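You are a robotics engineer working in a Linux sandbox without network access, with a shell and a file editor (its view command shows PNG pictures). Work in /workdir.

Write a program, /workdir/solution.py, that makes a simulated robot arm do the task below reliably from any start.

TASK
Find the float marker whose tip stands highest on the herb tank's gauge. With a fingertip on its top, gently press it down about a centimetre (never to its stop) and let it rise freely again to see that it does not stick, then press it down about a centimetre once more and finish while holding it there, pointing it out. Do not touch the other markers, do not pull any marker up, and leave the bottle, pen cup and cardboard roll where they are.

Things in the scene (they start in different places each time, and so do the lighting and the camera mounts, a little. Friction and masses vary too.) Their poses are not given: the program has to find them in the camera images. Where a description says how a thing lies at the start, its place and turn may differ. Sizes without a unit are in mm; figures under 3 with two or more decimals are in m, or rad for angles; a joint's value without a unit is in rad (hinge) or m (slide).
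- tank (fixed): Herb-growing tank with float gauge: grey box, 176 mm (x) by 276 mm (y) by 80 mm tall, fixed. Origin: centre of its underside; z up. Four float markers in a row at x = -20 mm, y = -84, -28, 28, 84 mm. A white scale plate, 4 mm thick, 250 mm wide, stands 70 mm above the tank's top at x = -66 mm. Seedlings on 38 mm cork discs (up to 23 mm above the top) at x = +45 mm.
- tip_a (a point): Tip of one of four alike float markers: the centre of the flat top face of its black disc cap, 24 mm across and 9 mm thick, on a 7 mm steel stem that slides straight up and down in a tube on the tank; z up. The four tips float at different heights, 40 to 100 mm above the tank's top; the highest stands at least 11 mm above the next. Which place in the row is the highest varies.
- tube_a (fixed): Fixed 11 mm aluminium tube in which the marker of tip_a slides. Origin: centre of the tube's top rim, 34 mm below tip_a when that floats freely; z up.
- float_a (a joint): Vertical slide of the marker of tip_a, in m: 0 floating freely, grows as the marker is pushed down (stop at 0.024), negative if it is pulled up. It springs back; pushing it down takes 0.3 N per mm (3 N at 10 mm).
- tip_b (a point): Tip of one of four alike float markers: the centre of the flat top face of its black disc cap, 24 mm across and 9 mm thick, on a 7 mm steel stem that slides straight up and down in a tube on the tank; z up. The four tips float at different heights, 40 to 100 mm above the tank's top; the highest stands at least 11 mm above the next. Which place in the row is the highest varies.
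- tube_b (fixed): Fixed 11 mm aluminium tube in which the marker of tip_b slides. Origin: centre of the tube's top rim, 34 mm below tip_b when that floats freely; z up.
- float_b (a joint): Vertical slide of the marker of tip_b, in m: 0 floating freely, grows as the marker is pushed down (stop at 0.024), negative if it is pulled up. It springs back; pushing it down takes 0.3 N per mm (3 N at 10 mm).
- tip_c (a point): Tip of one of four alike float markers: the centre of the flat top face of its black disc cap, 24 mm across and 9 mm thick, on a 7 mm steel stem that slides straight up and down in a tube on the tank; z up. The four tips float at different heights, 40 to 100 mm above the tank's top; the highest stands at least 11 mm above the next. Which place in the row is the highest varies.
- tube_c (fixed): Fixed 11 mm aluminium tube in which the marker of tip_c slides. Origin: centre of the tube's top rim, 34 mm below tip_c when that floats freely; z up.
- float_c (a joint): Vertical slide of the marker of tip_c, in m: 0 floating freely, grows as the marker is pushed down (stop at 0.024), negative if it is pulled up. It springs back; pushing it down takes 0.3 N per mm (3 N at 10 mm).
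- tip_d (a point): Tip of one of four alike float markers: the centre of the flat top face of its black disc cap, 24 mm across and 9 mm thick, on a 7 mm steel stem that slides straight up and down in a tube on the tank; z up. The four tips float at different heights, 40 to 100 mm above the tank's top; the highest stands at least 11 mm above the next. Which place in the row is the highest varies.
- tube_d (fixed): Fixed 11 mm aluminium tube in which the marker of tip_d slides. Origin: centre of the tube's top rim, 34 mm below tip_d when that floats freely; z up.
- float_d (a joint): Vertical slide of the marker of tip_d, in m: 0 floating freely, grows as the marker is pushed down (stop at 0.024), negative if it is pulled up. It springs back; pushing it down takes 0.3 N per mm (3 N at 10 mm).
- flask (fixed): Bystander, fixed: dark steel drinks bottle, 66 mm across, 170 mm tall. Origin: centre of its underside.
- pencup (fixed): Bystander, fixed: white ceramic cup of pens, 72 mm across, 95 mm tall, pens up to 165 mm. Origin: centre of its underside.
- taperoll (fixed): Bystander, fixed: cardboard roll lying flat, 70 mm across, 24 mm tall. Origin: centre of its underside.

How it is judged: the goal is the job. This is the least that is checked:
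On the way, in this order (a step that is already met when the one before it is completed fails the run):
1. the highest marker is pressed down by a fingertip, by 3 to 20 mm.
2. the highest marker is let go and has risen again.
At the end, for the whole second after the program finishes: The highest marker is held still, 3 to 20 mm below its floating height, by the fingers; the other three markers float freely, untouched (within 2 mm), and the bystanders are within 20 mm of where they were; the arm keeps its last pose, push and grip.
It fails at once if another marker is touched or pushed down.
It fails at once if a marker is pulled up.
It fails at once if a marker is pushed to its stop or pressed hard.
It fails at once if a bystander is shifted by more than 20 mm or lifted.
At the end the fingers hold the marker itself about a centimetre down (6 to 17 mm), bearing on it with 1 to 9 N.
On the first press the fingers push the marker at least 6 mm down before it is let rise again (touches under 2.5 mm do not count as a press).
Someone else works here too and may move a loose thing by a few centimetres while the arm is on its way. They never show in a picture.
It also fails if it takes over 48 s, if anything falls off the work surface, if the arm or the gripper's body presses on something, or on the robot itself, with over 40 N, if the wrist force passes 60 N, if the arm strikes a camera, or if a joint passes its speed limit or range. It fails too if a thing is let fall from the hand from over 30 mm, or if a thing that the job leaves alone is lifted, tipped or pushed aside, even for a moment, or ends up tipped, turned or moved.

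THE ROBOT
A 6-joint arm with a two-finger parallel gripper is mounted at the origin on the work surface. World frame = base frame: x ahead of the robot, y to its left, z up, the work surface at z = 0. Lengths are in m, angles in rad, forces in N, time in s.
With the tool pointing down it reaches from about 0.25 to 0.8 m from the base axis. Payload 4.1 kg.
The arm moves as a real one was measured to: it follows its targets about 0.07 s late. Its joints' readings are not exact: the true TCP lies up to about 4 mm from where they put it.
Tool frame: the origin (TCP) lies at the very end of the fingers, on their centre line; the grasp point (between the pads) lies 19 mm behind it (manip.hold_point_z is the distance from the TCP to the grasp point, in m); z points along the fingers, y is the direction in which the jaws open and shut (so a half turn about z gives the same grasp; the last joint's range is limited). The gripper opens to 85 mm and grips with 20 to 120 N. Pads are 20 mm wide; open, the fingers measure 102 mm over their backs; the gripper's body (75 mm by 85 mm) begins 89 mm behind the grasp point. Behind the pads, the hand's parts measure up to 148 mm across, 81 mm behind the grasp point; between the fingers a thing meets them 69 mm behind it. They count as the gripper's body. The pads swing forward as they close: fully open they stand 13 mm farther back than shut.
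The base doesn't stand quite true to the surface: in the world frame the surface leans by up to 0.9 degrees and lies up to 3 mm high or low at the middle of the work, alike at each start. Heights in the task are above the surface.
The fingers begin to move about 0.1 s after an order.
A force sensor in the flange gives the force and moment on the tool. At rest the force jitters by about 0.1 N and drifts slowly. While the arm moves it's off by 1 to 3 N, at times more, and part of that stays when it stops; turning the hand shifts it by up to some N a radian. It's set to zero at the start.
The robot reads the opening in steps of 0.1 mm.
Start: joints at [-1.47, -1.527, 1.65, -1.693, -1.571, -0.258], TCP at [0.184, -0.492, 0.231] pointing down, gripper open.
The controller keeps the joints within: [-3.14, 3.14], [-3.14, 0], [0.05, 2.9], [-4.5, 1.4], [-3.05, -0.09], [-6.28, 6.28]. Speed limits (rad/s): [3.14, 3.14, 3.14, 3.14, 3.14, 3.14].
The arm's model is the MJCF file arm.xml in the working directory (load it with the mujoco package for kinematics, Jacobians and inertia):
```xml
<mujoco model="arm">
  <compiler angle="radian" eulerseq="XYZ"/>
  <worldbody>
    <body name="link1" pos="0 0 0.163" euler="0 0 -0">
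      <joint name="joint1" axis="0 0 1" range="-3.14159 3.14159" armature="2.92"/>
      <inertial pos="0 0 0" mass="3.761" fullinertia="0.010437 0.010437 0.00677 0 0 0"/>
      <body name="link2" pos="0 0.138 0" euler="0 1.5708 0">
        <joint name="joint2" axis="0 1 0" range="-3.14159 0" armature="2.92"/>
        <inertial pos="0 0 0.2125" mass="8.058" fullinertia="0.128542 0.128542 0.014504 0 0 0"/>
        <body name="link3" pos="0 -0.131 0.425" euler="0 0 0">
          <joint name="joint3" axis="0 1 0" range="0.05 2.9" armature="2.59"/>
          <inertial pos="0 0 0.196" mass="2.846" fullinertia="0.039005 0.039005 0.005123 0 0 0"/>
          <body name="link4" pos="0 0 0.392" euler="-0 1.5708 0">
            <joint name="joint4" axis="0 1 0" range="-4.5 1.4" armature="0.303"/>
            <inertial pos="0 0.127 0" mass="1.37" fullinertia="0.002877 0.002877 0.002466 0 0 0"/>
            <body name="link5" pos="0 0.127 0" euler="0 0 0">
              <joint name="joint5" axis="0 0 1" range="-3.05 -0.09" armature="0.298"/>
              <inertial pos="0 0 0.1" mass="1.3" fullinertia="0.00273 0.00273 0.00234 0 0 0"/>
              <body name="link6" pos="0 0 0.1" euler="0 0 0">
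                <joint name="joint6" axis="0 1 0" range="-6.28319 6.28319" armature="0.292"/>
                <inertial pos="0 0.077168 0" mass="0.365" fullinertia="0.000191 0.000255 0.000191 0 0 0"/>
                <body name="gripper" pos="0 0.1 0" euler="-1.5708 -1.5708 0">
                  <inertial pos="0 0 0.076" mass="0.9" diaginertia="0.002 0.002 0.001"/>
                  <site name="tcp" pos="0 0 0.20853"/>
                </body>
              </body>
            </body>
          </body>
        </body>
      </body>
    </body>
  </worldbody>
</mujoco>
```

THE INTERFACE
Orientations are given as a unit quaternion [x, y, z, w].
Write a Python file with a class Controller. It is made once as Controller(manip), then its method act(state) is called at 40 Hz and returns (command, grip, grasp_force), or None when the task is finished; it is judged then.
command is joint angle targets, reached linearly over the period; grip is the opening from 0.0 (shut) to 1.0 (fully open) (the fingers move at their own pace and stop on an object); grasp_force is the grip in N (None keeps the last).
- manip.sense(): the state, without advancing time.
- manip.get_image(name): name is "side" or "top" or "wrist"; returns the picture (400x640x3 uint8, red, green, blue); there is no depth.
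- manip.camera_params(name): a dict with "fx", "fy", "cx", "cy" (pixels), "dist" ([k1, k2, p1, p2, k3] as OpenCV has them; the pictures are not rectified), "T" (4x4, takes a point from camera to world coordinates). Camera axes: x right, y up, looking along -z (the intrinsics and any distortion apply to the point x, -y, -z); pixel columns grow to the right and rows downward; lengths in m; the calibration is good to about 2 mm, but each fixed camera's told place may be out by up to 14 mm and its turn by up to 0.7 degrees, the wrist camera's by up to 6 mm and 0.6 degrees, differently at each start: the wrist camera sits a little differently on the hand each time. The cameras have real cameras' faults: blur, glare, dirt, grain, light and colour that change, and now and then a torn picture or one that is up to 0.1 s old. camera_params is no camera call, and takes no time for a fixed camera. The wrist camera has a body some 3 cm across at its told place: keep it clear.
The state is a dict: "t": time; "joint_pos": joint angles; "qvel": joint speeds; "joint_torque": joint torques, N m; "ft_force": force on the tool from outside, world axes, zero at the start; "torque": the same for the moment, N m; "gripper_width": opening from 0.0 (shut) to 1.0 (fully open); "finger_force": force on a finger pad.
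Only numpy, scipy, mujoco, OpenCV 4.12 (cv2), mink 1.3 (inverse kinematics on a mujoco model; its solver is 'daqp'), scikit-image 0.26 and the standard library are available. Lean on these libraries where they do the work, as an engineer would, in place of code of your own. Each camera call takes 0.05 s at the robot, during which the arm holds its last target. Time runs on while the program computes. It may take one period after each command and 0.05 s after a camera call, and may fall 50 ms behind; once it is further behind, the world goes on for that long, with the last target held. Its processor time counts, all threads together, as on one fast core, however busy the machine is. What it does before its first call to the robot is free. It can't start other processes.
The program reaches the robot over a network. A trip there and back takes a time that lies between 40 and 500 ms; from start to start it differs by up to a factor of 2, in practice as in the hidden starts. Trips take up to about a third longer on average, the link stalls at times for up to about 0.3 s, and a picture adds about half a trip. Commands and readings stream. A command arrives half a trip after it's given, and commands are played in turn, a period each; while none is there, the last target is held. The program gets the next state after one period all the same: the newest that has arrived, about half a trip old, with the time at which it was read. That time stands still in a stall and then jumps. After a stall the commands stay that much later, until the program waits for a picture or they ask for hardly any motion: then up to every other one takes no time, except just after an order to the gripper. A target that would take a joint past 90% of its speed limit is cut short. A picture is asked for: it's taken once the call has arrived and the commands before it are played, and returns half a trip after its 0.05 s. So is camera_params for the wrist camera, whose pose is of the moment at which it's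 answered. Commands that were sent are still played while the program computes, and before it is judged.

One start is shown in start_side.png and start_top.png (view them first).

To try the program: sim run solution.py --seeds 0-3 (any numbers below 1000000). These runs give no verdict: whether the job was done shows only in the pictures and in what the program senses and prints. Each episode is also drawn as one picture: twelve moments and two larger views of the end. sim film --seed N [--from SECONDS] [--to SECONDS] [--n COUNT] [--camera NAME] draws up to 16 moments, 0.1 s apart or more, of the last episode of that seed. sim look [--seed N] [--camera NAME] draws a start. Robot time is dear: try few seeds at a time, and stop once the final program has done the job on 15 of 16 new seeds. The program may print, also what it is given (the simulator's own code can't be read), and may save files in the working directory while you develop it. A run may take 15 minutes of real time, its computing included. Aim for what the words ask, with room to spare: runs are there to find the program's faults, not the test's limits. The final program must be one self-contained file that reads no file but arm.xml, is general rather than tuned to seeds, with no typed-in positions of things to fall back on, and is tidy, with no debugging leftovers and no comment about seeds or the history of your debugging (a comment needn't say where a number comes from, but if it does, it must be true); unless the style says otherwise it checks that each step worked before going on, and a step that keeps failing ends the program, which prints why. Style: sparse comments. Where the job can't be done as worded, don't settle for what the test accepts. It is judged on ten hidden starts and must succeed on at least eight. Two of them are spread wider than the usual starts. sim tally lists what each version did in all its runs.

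```bash
cd /workdir; ls -la; sim --help; nproc; python -c "import sys;print(sys.version)"
```

View /workdir/start_side.png

View /workdir/start_top.png

```text
total 588
drwxr-xr-x  3 agent agent   4096 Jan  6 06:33 .
drwxr-xr-x 23 root  root    4096 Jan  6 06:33 ..
-rw-r--r--  1 agent agent   1909 Jan  1  1970 arm.xml
drwxr-xr-x  2 agent agent   4096 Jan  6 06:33 pics
-rw-r--r--  1 agent agent 251274 Jan  1  1970 start_side.png
-rw-r--r--  1 agent agent 328604 Jan  1  1970 start_top.png
usage: sim [-h] {run,look,film,tally} ...

positional arguments:
  {run,look,film,tally}

options:
  -h, --help            show this help message and exit
4
3.13.15 (main, Aug  5 2026, 12:25:43) [GCC 15.3.0]
```

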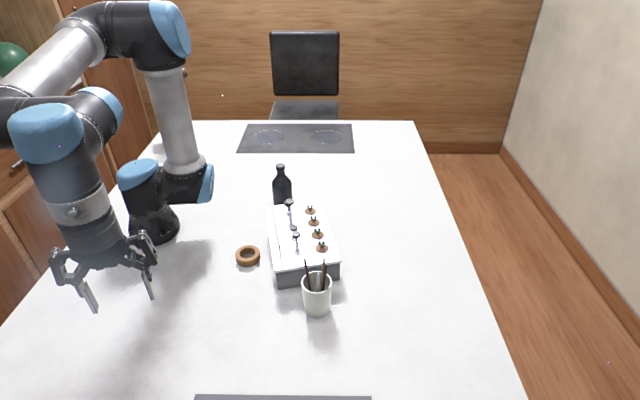

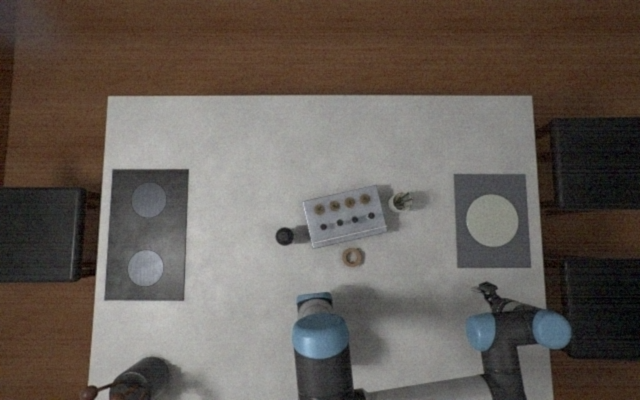

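```bash
cd /workdir; sim run --help; sim look --help; sim film --help; ls pics; sim look --seed 1; sim look --seed 1 --camera wrist; ls pics
```

```text
usage: sim run [-h] [--seeds SEEDS] [--film] program

positional arguments:
  program

options:
  -h, --help     show this help message and exit
  --seeds SEEDS
  --film
usage: sim look [-h] [--seed SEED] [--camera CAMERA]

options:
  -h, --help       show this help message and exit
  --seed SEED
  --camera CAMERA
usage: sim film [-h] [--seed SEED] [--from START] [--to STOP] [--n N]
                [--camera CAMERA]

options:
  -h, --help       show this help message and exit
  --seed SEED
  --from START
  --to STOP
  --n N
  --camera CAMERA
picture: /workdir/pics/look_1.png
picture: /workdir/pics/look_2.png
look_1.png
look_2.png
```

View /workdir/pics/look_1.png

View /workdir/pics/look_2.png

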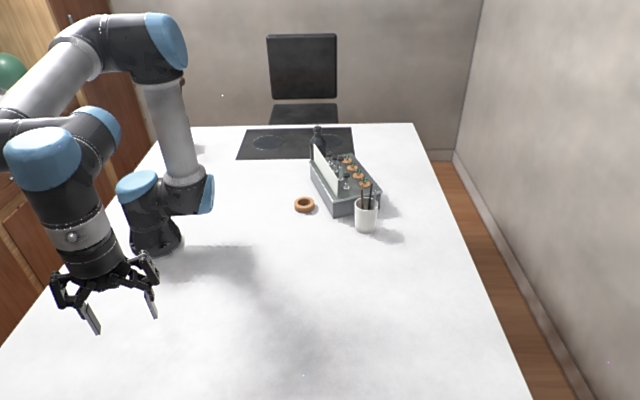

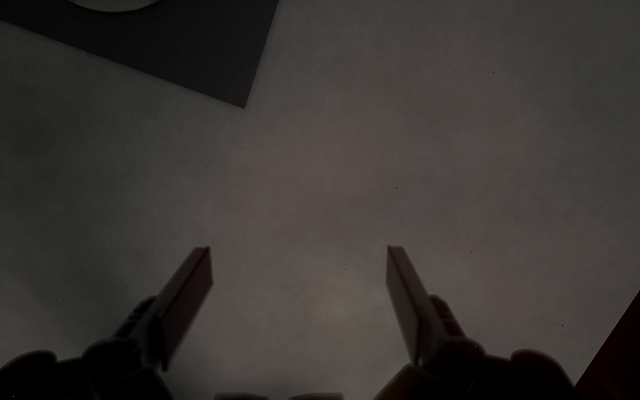

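```bash
cd /workdir; mkdir -p dev data; cat > dev/probe0.py <<'E'
import numpy as np, pickle, time, os
class Controller:
    def __init__(s, m):
        s.m=m
    def act(s, st):
        m=s.m
        d={'st':st,'hp':m.hold_point_z}
        for c in ('top','side','wrist'):
            d[c]=(m.camera_params(c),[m.get_image(c) for _ in range(2)])
            print(c,m.sense()['t'])
        n=len(os.listdir('/workdir/data'))
        pickle.dump(d,open('/workdir/data/p0_%d.pkl'%time.time_ns(),'wb'))
        np.set_printoptions(precision=4,suppress=True)
        print(st,[ (c,d[c][0]) for c in ('top','side','wrist')], dir(m))
        return None
E
sim run dev/probe0.py --seeds 0-5; ls data
```

```text
seed 0: ran (2.43 s)
  peaks (forces smoothed over 0.04 s; joint_speed as a share of its limit): {'wrist_N': 0.02, 'joint_speed': 0.0}
  printed:
    top 0.2667
    side 0.6167
    wrist 1.0833
    {'t': 0.0, 'joint_pos': array([-1.4701, -1.5271,  1.6496, -1.6932, -1.5708, -0.2581]), 'qvel': array([ 0.0004, -0.0004, -0.0018,  0.0004, -0.001 ,  0.0001]), 'joint_torque': array([ -0.1495, -24.9498, -22.9142,  -2.5473,  -0.0258,   0.0209]), 'ft_force': array([0., 0., 0.]), 'torque': array([-0.0001, -0.0007,  0.0004]), 'finger_force': 0.0, 'gripper_width': 0.9997189695550351} [('top', {'fx': 355.35555555555555, 'fy': 355.35555555555555, 'cx': 319.5, 'cy': 199.5, 'dist': array([-0.05,  0.06,  0.  ,  0.  ,  0.  ]), 'T': array([[-0.0131,  0.9936, -0.1123,  0.3933],
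           [-0.9999, -0.0125,  0.0055,  0.0107],
           [ 0.004 ,  0.1124,  0.9937,  1.3287],
           [ 0.    ,  0.    ,  0.    ,  1.    ]])}), ('side', {'fx': 391.97, 'fy': 391.51, 'cx': 324.31, 'cy': 203.04, 'dist': array([-0.0529,  0.0582,  0.0001,  0.0002, -0.0191]), 'T': array([[ 0.9997, -0.0214,  0.008 ,  0.5331],
           [ 0.0188,  0.5752, -0.8178, -0.9242],
           [ 0.0129,  0.8177,  0.5754,  0.7769],
           [ 0.    ,  0.    ,  0.    ,  1.    ]])}), ('wrist', {'fx': 393.61, 'fy': 392.56, 'cx': 320.67, 'cy': 195.34, 'dist': array([-0.0514,  0.0533, -0.0005,  0.0001, -0.0171]), 'T': array([[-0.9362,  0.3382,  0.0958,  0.2082],
           [-0.3515, -0.9007, -0.2555, -0.5703],
           [-0.0001, -0.2728,  0.9621,  0.4201],
           [ 0.    ,  0.    ,  0.    ,  1.    ]])})] ['IKError', '__class__', '__delattr__', '__dict__', '__dir__', '__doc__', '__eq__', '__format__', '__ge__', '__getattribute__', '__getstate__', '__gt__', '__hash__', '__init__', '__init_subclass__', '__le__', '__lt__', '__module__', '__ne__', '__new__', '__reduce__', '__reduce_ex__', '__repr__', '__setattr__', '__sizeof__', '__str__', '__subclasshook__', '__weakref__', 'camera_params', 'get_image', 'hold_point_z', 'sense']
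seed 1: ran (2.5 s)
  peaks (forces smoothed over 0.04 s; joint_speed as a share of its limit): {'wrist_N': 0.02, 'joint_speed': 0.0}
  printed:
    top 0.3333
    side 0.7
    wrist 1.1583
    {'t': 0.0, 'joint_pos': array([-1.4701, -1.5271,  1.6496, -1.6932, -1.5708, -0.2581]), 'qvel': array([-0.0003,  0.0001, -0.0016,  0.0007,  0.0008,  0.0009]), 'joint_torque': array([ -0.1382, -25.0183, -22.8883,  -2.5396,   0.0319,   0.0486]), 'ft_force': array([0., 0., 0.]), 'torque': array([0.0084, 0.0056, 0.0032]), 'finger_force': 0.0, 'gripper_width': 0.9997189695550351} [('top', {'fx': 355.35555555555555, 'fy': 355.35555555555555, 'cx': 319.5, 'cy': 199.5, 'dist': array([-0.05,  0.06,  0.  ,  0.  ,  0.  ]), 'T': array([[-0.0197,  0.9924, -0.1218,  0.3658],
           [-0.9998, -0.0203, -0.0032,  0.0244],
           [-0.0057,  0.1217,  0.9925,  1.3431],
           [ 0.    ,  0.    ,  0.    ,  1.    ]])}), ('side', {'fx': 391.97, 'fy': 391.51, 'cx': 324.31, 'cy': 203.04, 'dist': array([-0.0529,  0.0582,  0.0001,  0.0002, -0.0191]), 'T': array([[ 0.9999,  0.015 ,  0.0049,  0.5327],
           [-0.0049,  0.5897, -0.8076, -0.9106],
           [-0.015 ,  0.8075,  0.5897,  0.7923],
           [ 0.    ,  0.    ,  0.    ,  1.    ]])}), ('wrist', {'fx': 393.61, 'fy': 392.56, 'cx': 320.67, 'cy': 195.34, 'dist': array([-0.0514,  0.0533, -0.0005,  0.0001, -0.0171]), 'T': array([[-0.9362,  0.3382,  0.0958,  0.2082],
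           [-0.3515, -0.9007, -0.2555, -0.5703],
           [-0.0001, -0.2728,  0.9621,  0.4201],
           [ 0.    ,  0.    ,  0.    ,  1.    ]])})] ['IKError', '__class__', '__delattr__', '__dict__', '__dir__', '__doc__', '__eq__', '__format__', '__ge__', '__getattribute__', '__getstate__', '__gt__', '__hash__', '__init__', '__init_subclass__', '__le__', '__lt__', '__module__', '__ne__', '__new__', '__reduce__', '__reduce_ex__', '__repr__', '__setattr__', '__sizeof__', '__str__', '__subclasshook__', '__weakref__', 'camera_params', 'get_image', 'hold_point_z', 'sense']
seed 2: ran (3.04 s)
  peaks (forces smoothed over 0.04 s; joint_speed as a share of its limit): {'wrist_N': 0.02, 'joint_speed': 0.0}
  printed:
    top 0.5
    side 1.0417
    wrist 1.675
    {'t': 0.0, 'joint_pos': array([-1.4701, -1.5271,  1.6496, -1.6932, -1.5708, -0.2581]), 'qvel': array([-0.0004, -0.0005, -0.0002,  0.0011,  0.0003, -0.0006]), 'joint_torque': array([ -0.1493, -25.0643, -22.9162,  -2.5484,  -0.0211,  -0.0376]), 'ft_force': array([0., 0., 0.]), 'torque': array([-0.0001,  0.0012,  0.0009]), 'finger_force': 0.0, 'gripper_width': 0.9997189695550351} [('top', {'fx': 355.35555555555555, 'fy': 355.35555555555555, 'cx': 319.5, 'cy': 199.5, 'dist': array([-0.05,  0.06,  0.  ,  0.  ,  0.  ]), 'T': array([[ 0.013 ,  0.9926, -0.1211,  0.3841],
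           [-0.9996,  0.016 ,  0.0243,  0.0375],
           [ 0.026 ,  0.1207,  0.9923,  1.3575],
           [ 0.    ,  0.    ,  0.    ,  1.    ]])}), ('side', {'fx': 391.97, 'fy': 391.51, 'cx': 324.31, 'cy': 203.04, 'dist': array([-0.0529,  0.0582,  0.0001,  0.0002, -0.0191]), 'T': array([[ 0.9996, -0.0257, -0.011 ,  0.5309],
           [ 0.0068,  0.6068, -0.7949, -0.9017],
           [ 0.0271,  0.7945,  0.6067,  0.8154],
           [ 0.    ,  0.    ,  0.    ,  1.    ]])}), ('wrist', {'fx': 393.61, 'fy': 392.56, 'cx': 320.67, 'cy': 195.34, 'dist': array([-0.0514,  0.0533, -0.0005,  0.0001, -0.0171]), 'T': array([[-0.9362,  0.3382,  0.0958,  0.2082],
           [-0.3515, -0.9007, -0.2555, -0.5703],
           [-0.0001, -0.2728,  0.9621,  0.4202],
           [ 0.    ,  0.    ,  0.    ,  1.    ]])})] ['IKError', '__class__', '__delattr__', '__dict__', '__dir__', '__doc__', '__eq__', '__format__', '__ge__', '__getattribute__', '__getstate__', '__gt__', '__hash__', '__init__', '__init_subclass__', '__le__', '__lt__', '__module__', '__ne__', '__new__', '__reduce__', '__reduce_ex__', '__repr__', '__setattr__', '__sizeof__', '__str__', '__subclasshook__', '__weakref__', 'camera_params', 'get_image', 'hold_point_z', 'sense']
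seed 3: ran (2.79 s)
  peaks (forces smoothed over 0.04 s; joint_speed as a share of its limit): {'wrist_N': 0.02, 'joint_speed': 0.0}
  printed:
    top 0.3917
    side 0.8333
    wrist 1.4333
    {'t': 0.0, 'joint_pos': array([-1.4701, -1.5271,  1.6496, -1.6932, -1.5708, -0.2581]), 'qvel': array([-0.0005,  0.0004, -0.0007,  0.0013, -0.0004, -0.0003]), 'joint_torque': array([ -0.193 , -25.1417, -22.928 ,  -2.4898,   0.0036,  -0.0075]), 'ft_force': array([0., 0., 0.]), 'torque': array([-0.0066,  0.001 ,  0.005 ]), 'finger_force': 0.0, 'gripper_width': 0.9997189695550351} [('top', {'fx': 355.35555555555555, 'fy': 355.35555555555555, 'cx': 319.5, 'cy': 199.5, 'dist': array([-0.05,  0.06,  0.  ,  0.  ,  0.  ]), 'T': array([[ 0.0237,  0.9958, -0.0889,  0.3962],
           [-0.9997,  0.0236, -0.0019,  0.0212],
           [ 0.0002,  0.0889,  0.996 ,  1.3569],
           [ 0.    ,  0.    ,  0.    ,  1.    ]])}), ('side', {'fx': 391.97, 'fy': 391.51, 'cx': 324.31, 'cy': 203.04, 'dist': array([-0.0529,  0.0582,  0.0001,  0.0002, -0.0191]), 'T': array([[ 0.9997, -0.0219, -0.0059,  0.5124],
           [ 0.0081,  0.5898, -0.8075, -0.8926],
           [ 0.0211,  0.8073,  0.5898,  0.7811],
           [ 0.    ,  0.    ,  0.    ,  1.    ]])}), ('wrist', {'fx': 393.61, 'fy': 392.56, 'cx': 320.67, 'cy': 195.34, 'dist': array([-0.0514,  0.0533, -0.0005,  0.0001, -0.0171]), 'T': array([[-0.9362,  0.3382,  0.0958,  0.2082],
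           [-0.3515, -0.9007, -0.2555, -0.5703],
           [-0.0001, -0.2728,  0.9621,  0.4201],
           [ 0.    ,  0.    ,  0.    ,  1.    ]])})] ['IKError', '__class__', '__delattr__', '__dict__', '__dir__', '__doc__', '__eq__', '__format__', '__ge__', '__getattribute__', '__getstate__', '__gt__', '__hash__', '__init__', '__init_subclass__', '__le__', '__lt__', '__module__', '__ne__', '__new__', '__reduce__', '__reduce_ex__', '__repr__', '__setattr__', '__sizeof__', '__str__', '__subclasshook__', '__weakref__', 'camera_params', 'get_image', 'hold_point_z', 'sense']
seed 4: ran (2.75 s)
  peaks (forces smoothed over 0.04 s; joint_speed as a share of its limit): {'wrist_N': 0.02, 'joint_speed': 0.0}
  printed:
    top 0.375
    side 0.8167
    wrist 1.4
    {'t': 0.0, 'joint_pos': array([-1.4701, -1.5271,  1.6496, -1.6932, -1.5708, -0.2581]), 'qvel': array([-0.0002,  0.0001, -0.0011,  0.0003, -0.0007,  0.0003]), 'joint_torque': array([ -0.1584, -25.1048, -22.9282,  -2.5277,  -0.0678,  -0.0286]), 'ft_force': array([0., 0., 0.]), 'torque': array([ 0.0012, -0.0022,  0.0103]), 'finger_force': 0.0, 'gripper_width': 0.9997189695550351} [('top', {'fx': 355.35555555555555, 'fy': 355.35555555555555, 'cx': 319.5, 'cy': 199.5, 'dist': array([-0.05,  0.06,  0.  ,  0.  ,  0.  ]), 'T': array([[ 0.0068,  0.9923, -0.1241,  0.3685],
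           [-0.9999,  0.0053, -0.0125,  0.0101],
           [-0.0118,  0.1241,  0.9922,  1.3431],
           [ 0.    ,  0.    ,  0.    ,  1.    ]])}), ('side', {'fx': 391.97, 'fy': 391.51, 'cx': 324.31, 'cy': 203.04, 'dist': array([-0.0529,  0.0582,  0.0001,  0.0002, -0.0191]), 'T': array([[ 0.9981, -0.0425,  0.0453,  0.5478],
           [ 0.0616,  0.5823, -0.8106, -0.9405],
           [ 0.0081,  0.8119,  0.5838,  0.8073],
           [ 0.    ,  0.    ,  0.    ,  1.    ]])}), ('wrist', {'fx': 393.61, 'fy': 392.56, 'cx': 320.67, 'cy': 195.34, 'dist': array([-0.0514,  0.0533, -0.0005,  0.0001, -0.0171]), 'T': array([[-0.9362,  0.3382,  0.0958,  0.2082],
           [-0.3515, -0.9007, -0.2555, -0.5703],
           [-0.0001, -0.2728,  0.9621,  0.4201],
           [ 0.    ,  0.    ,  0.    ,  1.    ]])})] ['IKError', '__class__', '__delattr__', '__dict__', '__dir__', '__doc__', '__eq__', '__format__', '__ge__', '__getattribute__', '__getstate__', '__gt__', '__hash__', '__init__', '__init_subclass__', '__le__', '__lt__', '__module__', '__ne__', '__new__', '__reduce__', '__reduce_ex__', '__repr__', '__setattr__', '__sizeof__', '__str__', '__subclasshook__', '__weakref__', 'camera_params', 'get_image', 'hold_point_z', 'sense']
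seed 5: ran (2.62 s)
  peaks (forces smoothed over 0.04 s; joint_speed as a share of its limit): {'wrist_N': 0.02, 'joint_speed': 0.0}
  printed:
    top 0.4833
    side 0.8417
    wrist 1.2833
    {'t': 0.0, 'joint_pos': array([-1.4701, -1.5271,  1.6496, -1.6932, -1.5708, -0.2581]), 'qvel': array([ 0.0002,  0.0009, -0.0013, -0.0001,  0.    ,  0.0001]), 'joint_torque': array([ -0.1533, -25.2006, -22.9805,  -2.5036,  -0.0818,   0.0243]), 'ft_force': array([0., 0., 0.]), 'torque': array([-0.0099, -0.0035, -0.0008]), 'finger_force': 0.0, 'gripper_width': 0.9997189695550351} [('top', {'fx': 355.35555555555555, 'fy': 355.35555555555555, 'cx': 319.5, 'cy': 199.5, 'dist': array([-0.05,  0.06,  0.  ,  0.  ,  0.  ]), 'T': array([[-0.0217,  0.9937, -0.1096,  0.38  ],
           [-0.9996, -0.0195,  0.0212,  0.0336],
           [ 0.019 ,  0.11  ,  0.9937,  1.3331],
           [ 0.    ,  0.    ,  0.    ,  1.    ]])}), ('side', {'fx': 391.97, 'fy': 391.51, 'cx': 324.31, 'cy': 203.04, 'dist': array([-0.0529,  0.0582,  0.0001,  0.0002, -0.0191]), 'T': array([[ 0.9999,  0.01  ,  0.0002,  0.5112],
           [-0.0056,  0.5748, -0.8183, -0.9147],
           [-0.0083,  0.8183,  0.5748,  0.8019],
           [ 0.    ,  0.    ,  0.    ,  1.    ]])}), ('wrist', {'fx': 393.61, 'fy': 392.56, 'cx': 320.67, 'cy': 195.34, 'dist': array([-0.0514,  0.0533, -0.0005,  0.0001, -0.0171]), 'T': array([[-0.9362,  0.3382,  0.0958,  0.2082],
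           [-0.3515, -0.9007, -0.2555, -0.5703],
           [-0.0001, -0.2728,  0.9621,  0.4202],
           [ 0.    ,  0.    ,  0.    ,  1.    ]])})] ['IKError', '__class__', '__delattr__', '__dict__', '__dir__', '__doc__', '__eq__', '__format__', '__ge__', '__getattribute__', '__getstate__', '__gt__', '__hash__', '__init__', '__init_subclass__', '__le__', '__lt__', '__module__', '__ne__', '__new__', '__reduce__', '__reduce_ex__', '__repr__', '__setattr__', '__sizeof__', '__str__', '__subclasshook__', '__weakref__', 'camera_params', 'get_image', 'hold_point_z', 'sense']
6 run
p0_1799217255731676804.pkl
p0_1799217256471007948.pkl
p0_1799217256677035423.pkl
p0_1799217256824037761.pkl
p0_1799217260208314037.pkl
p0_1799217260785218298.pkl
```

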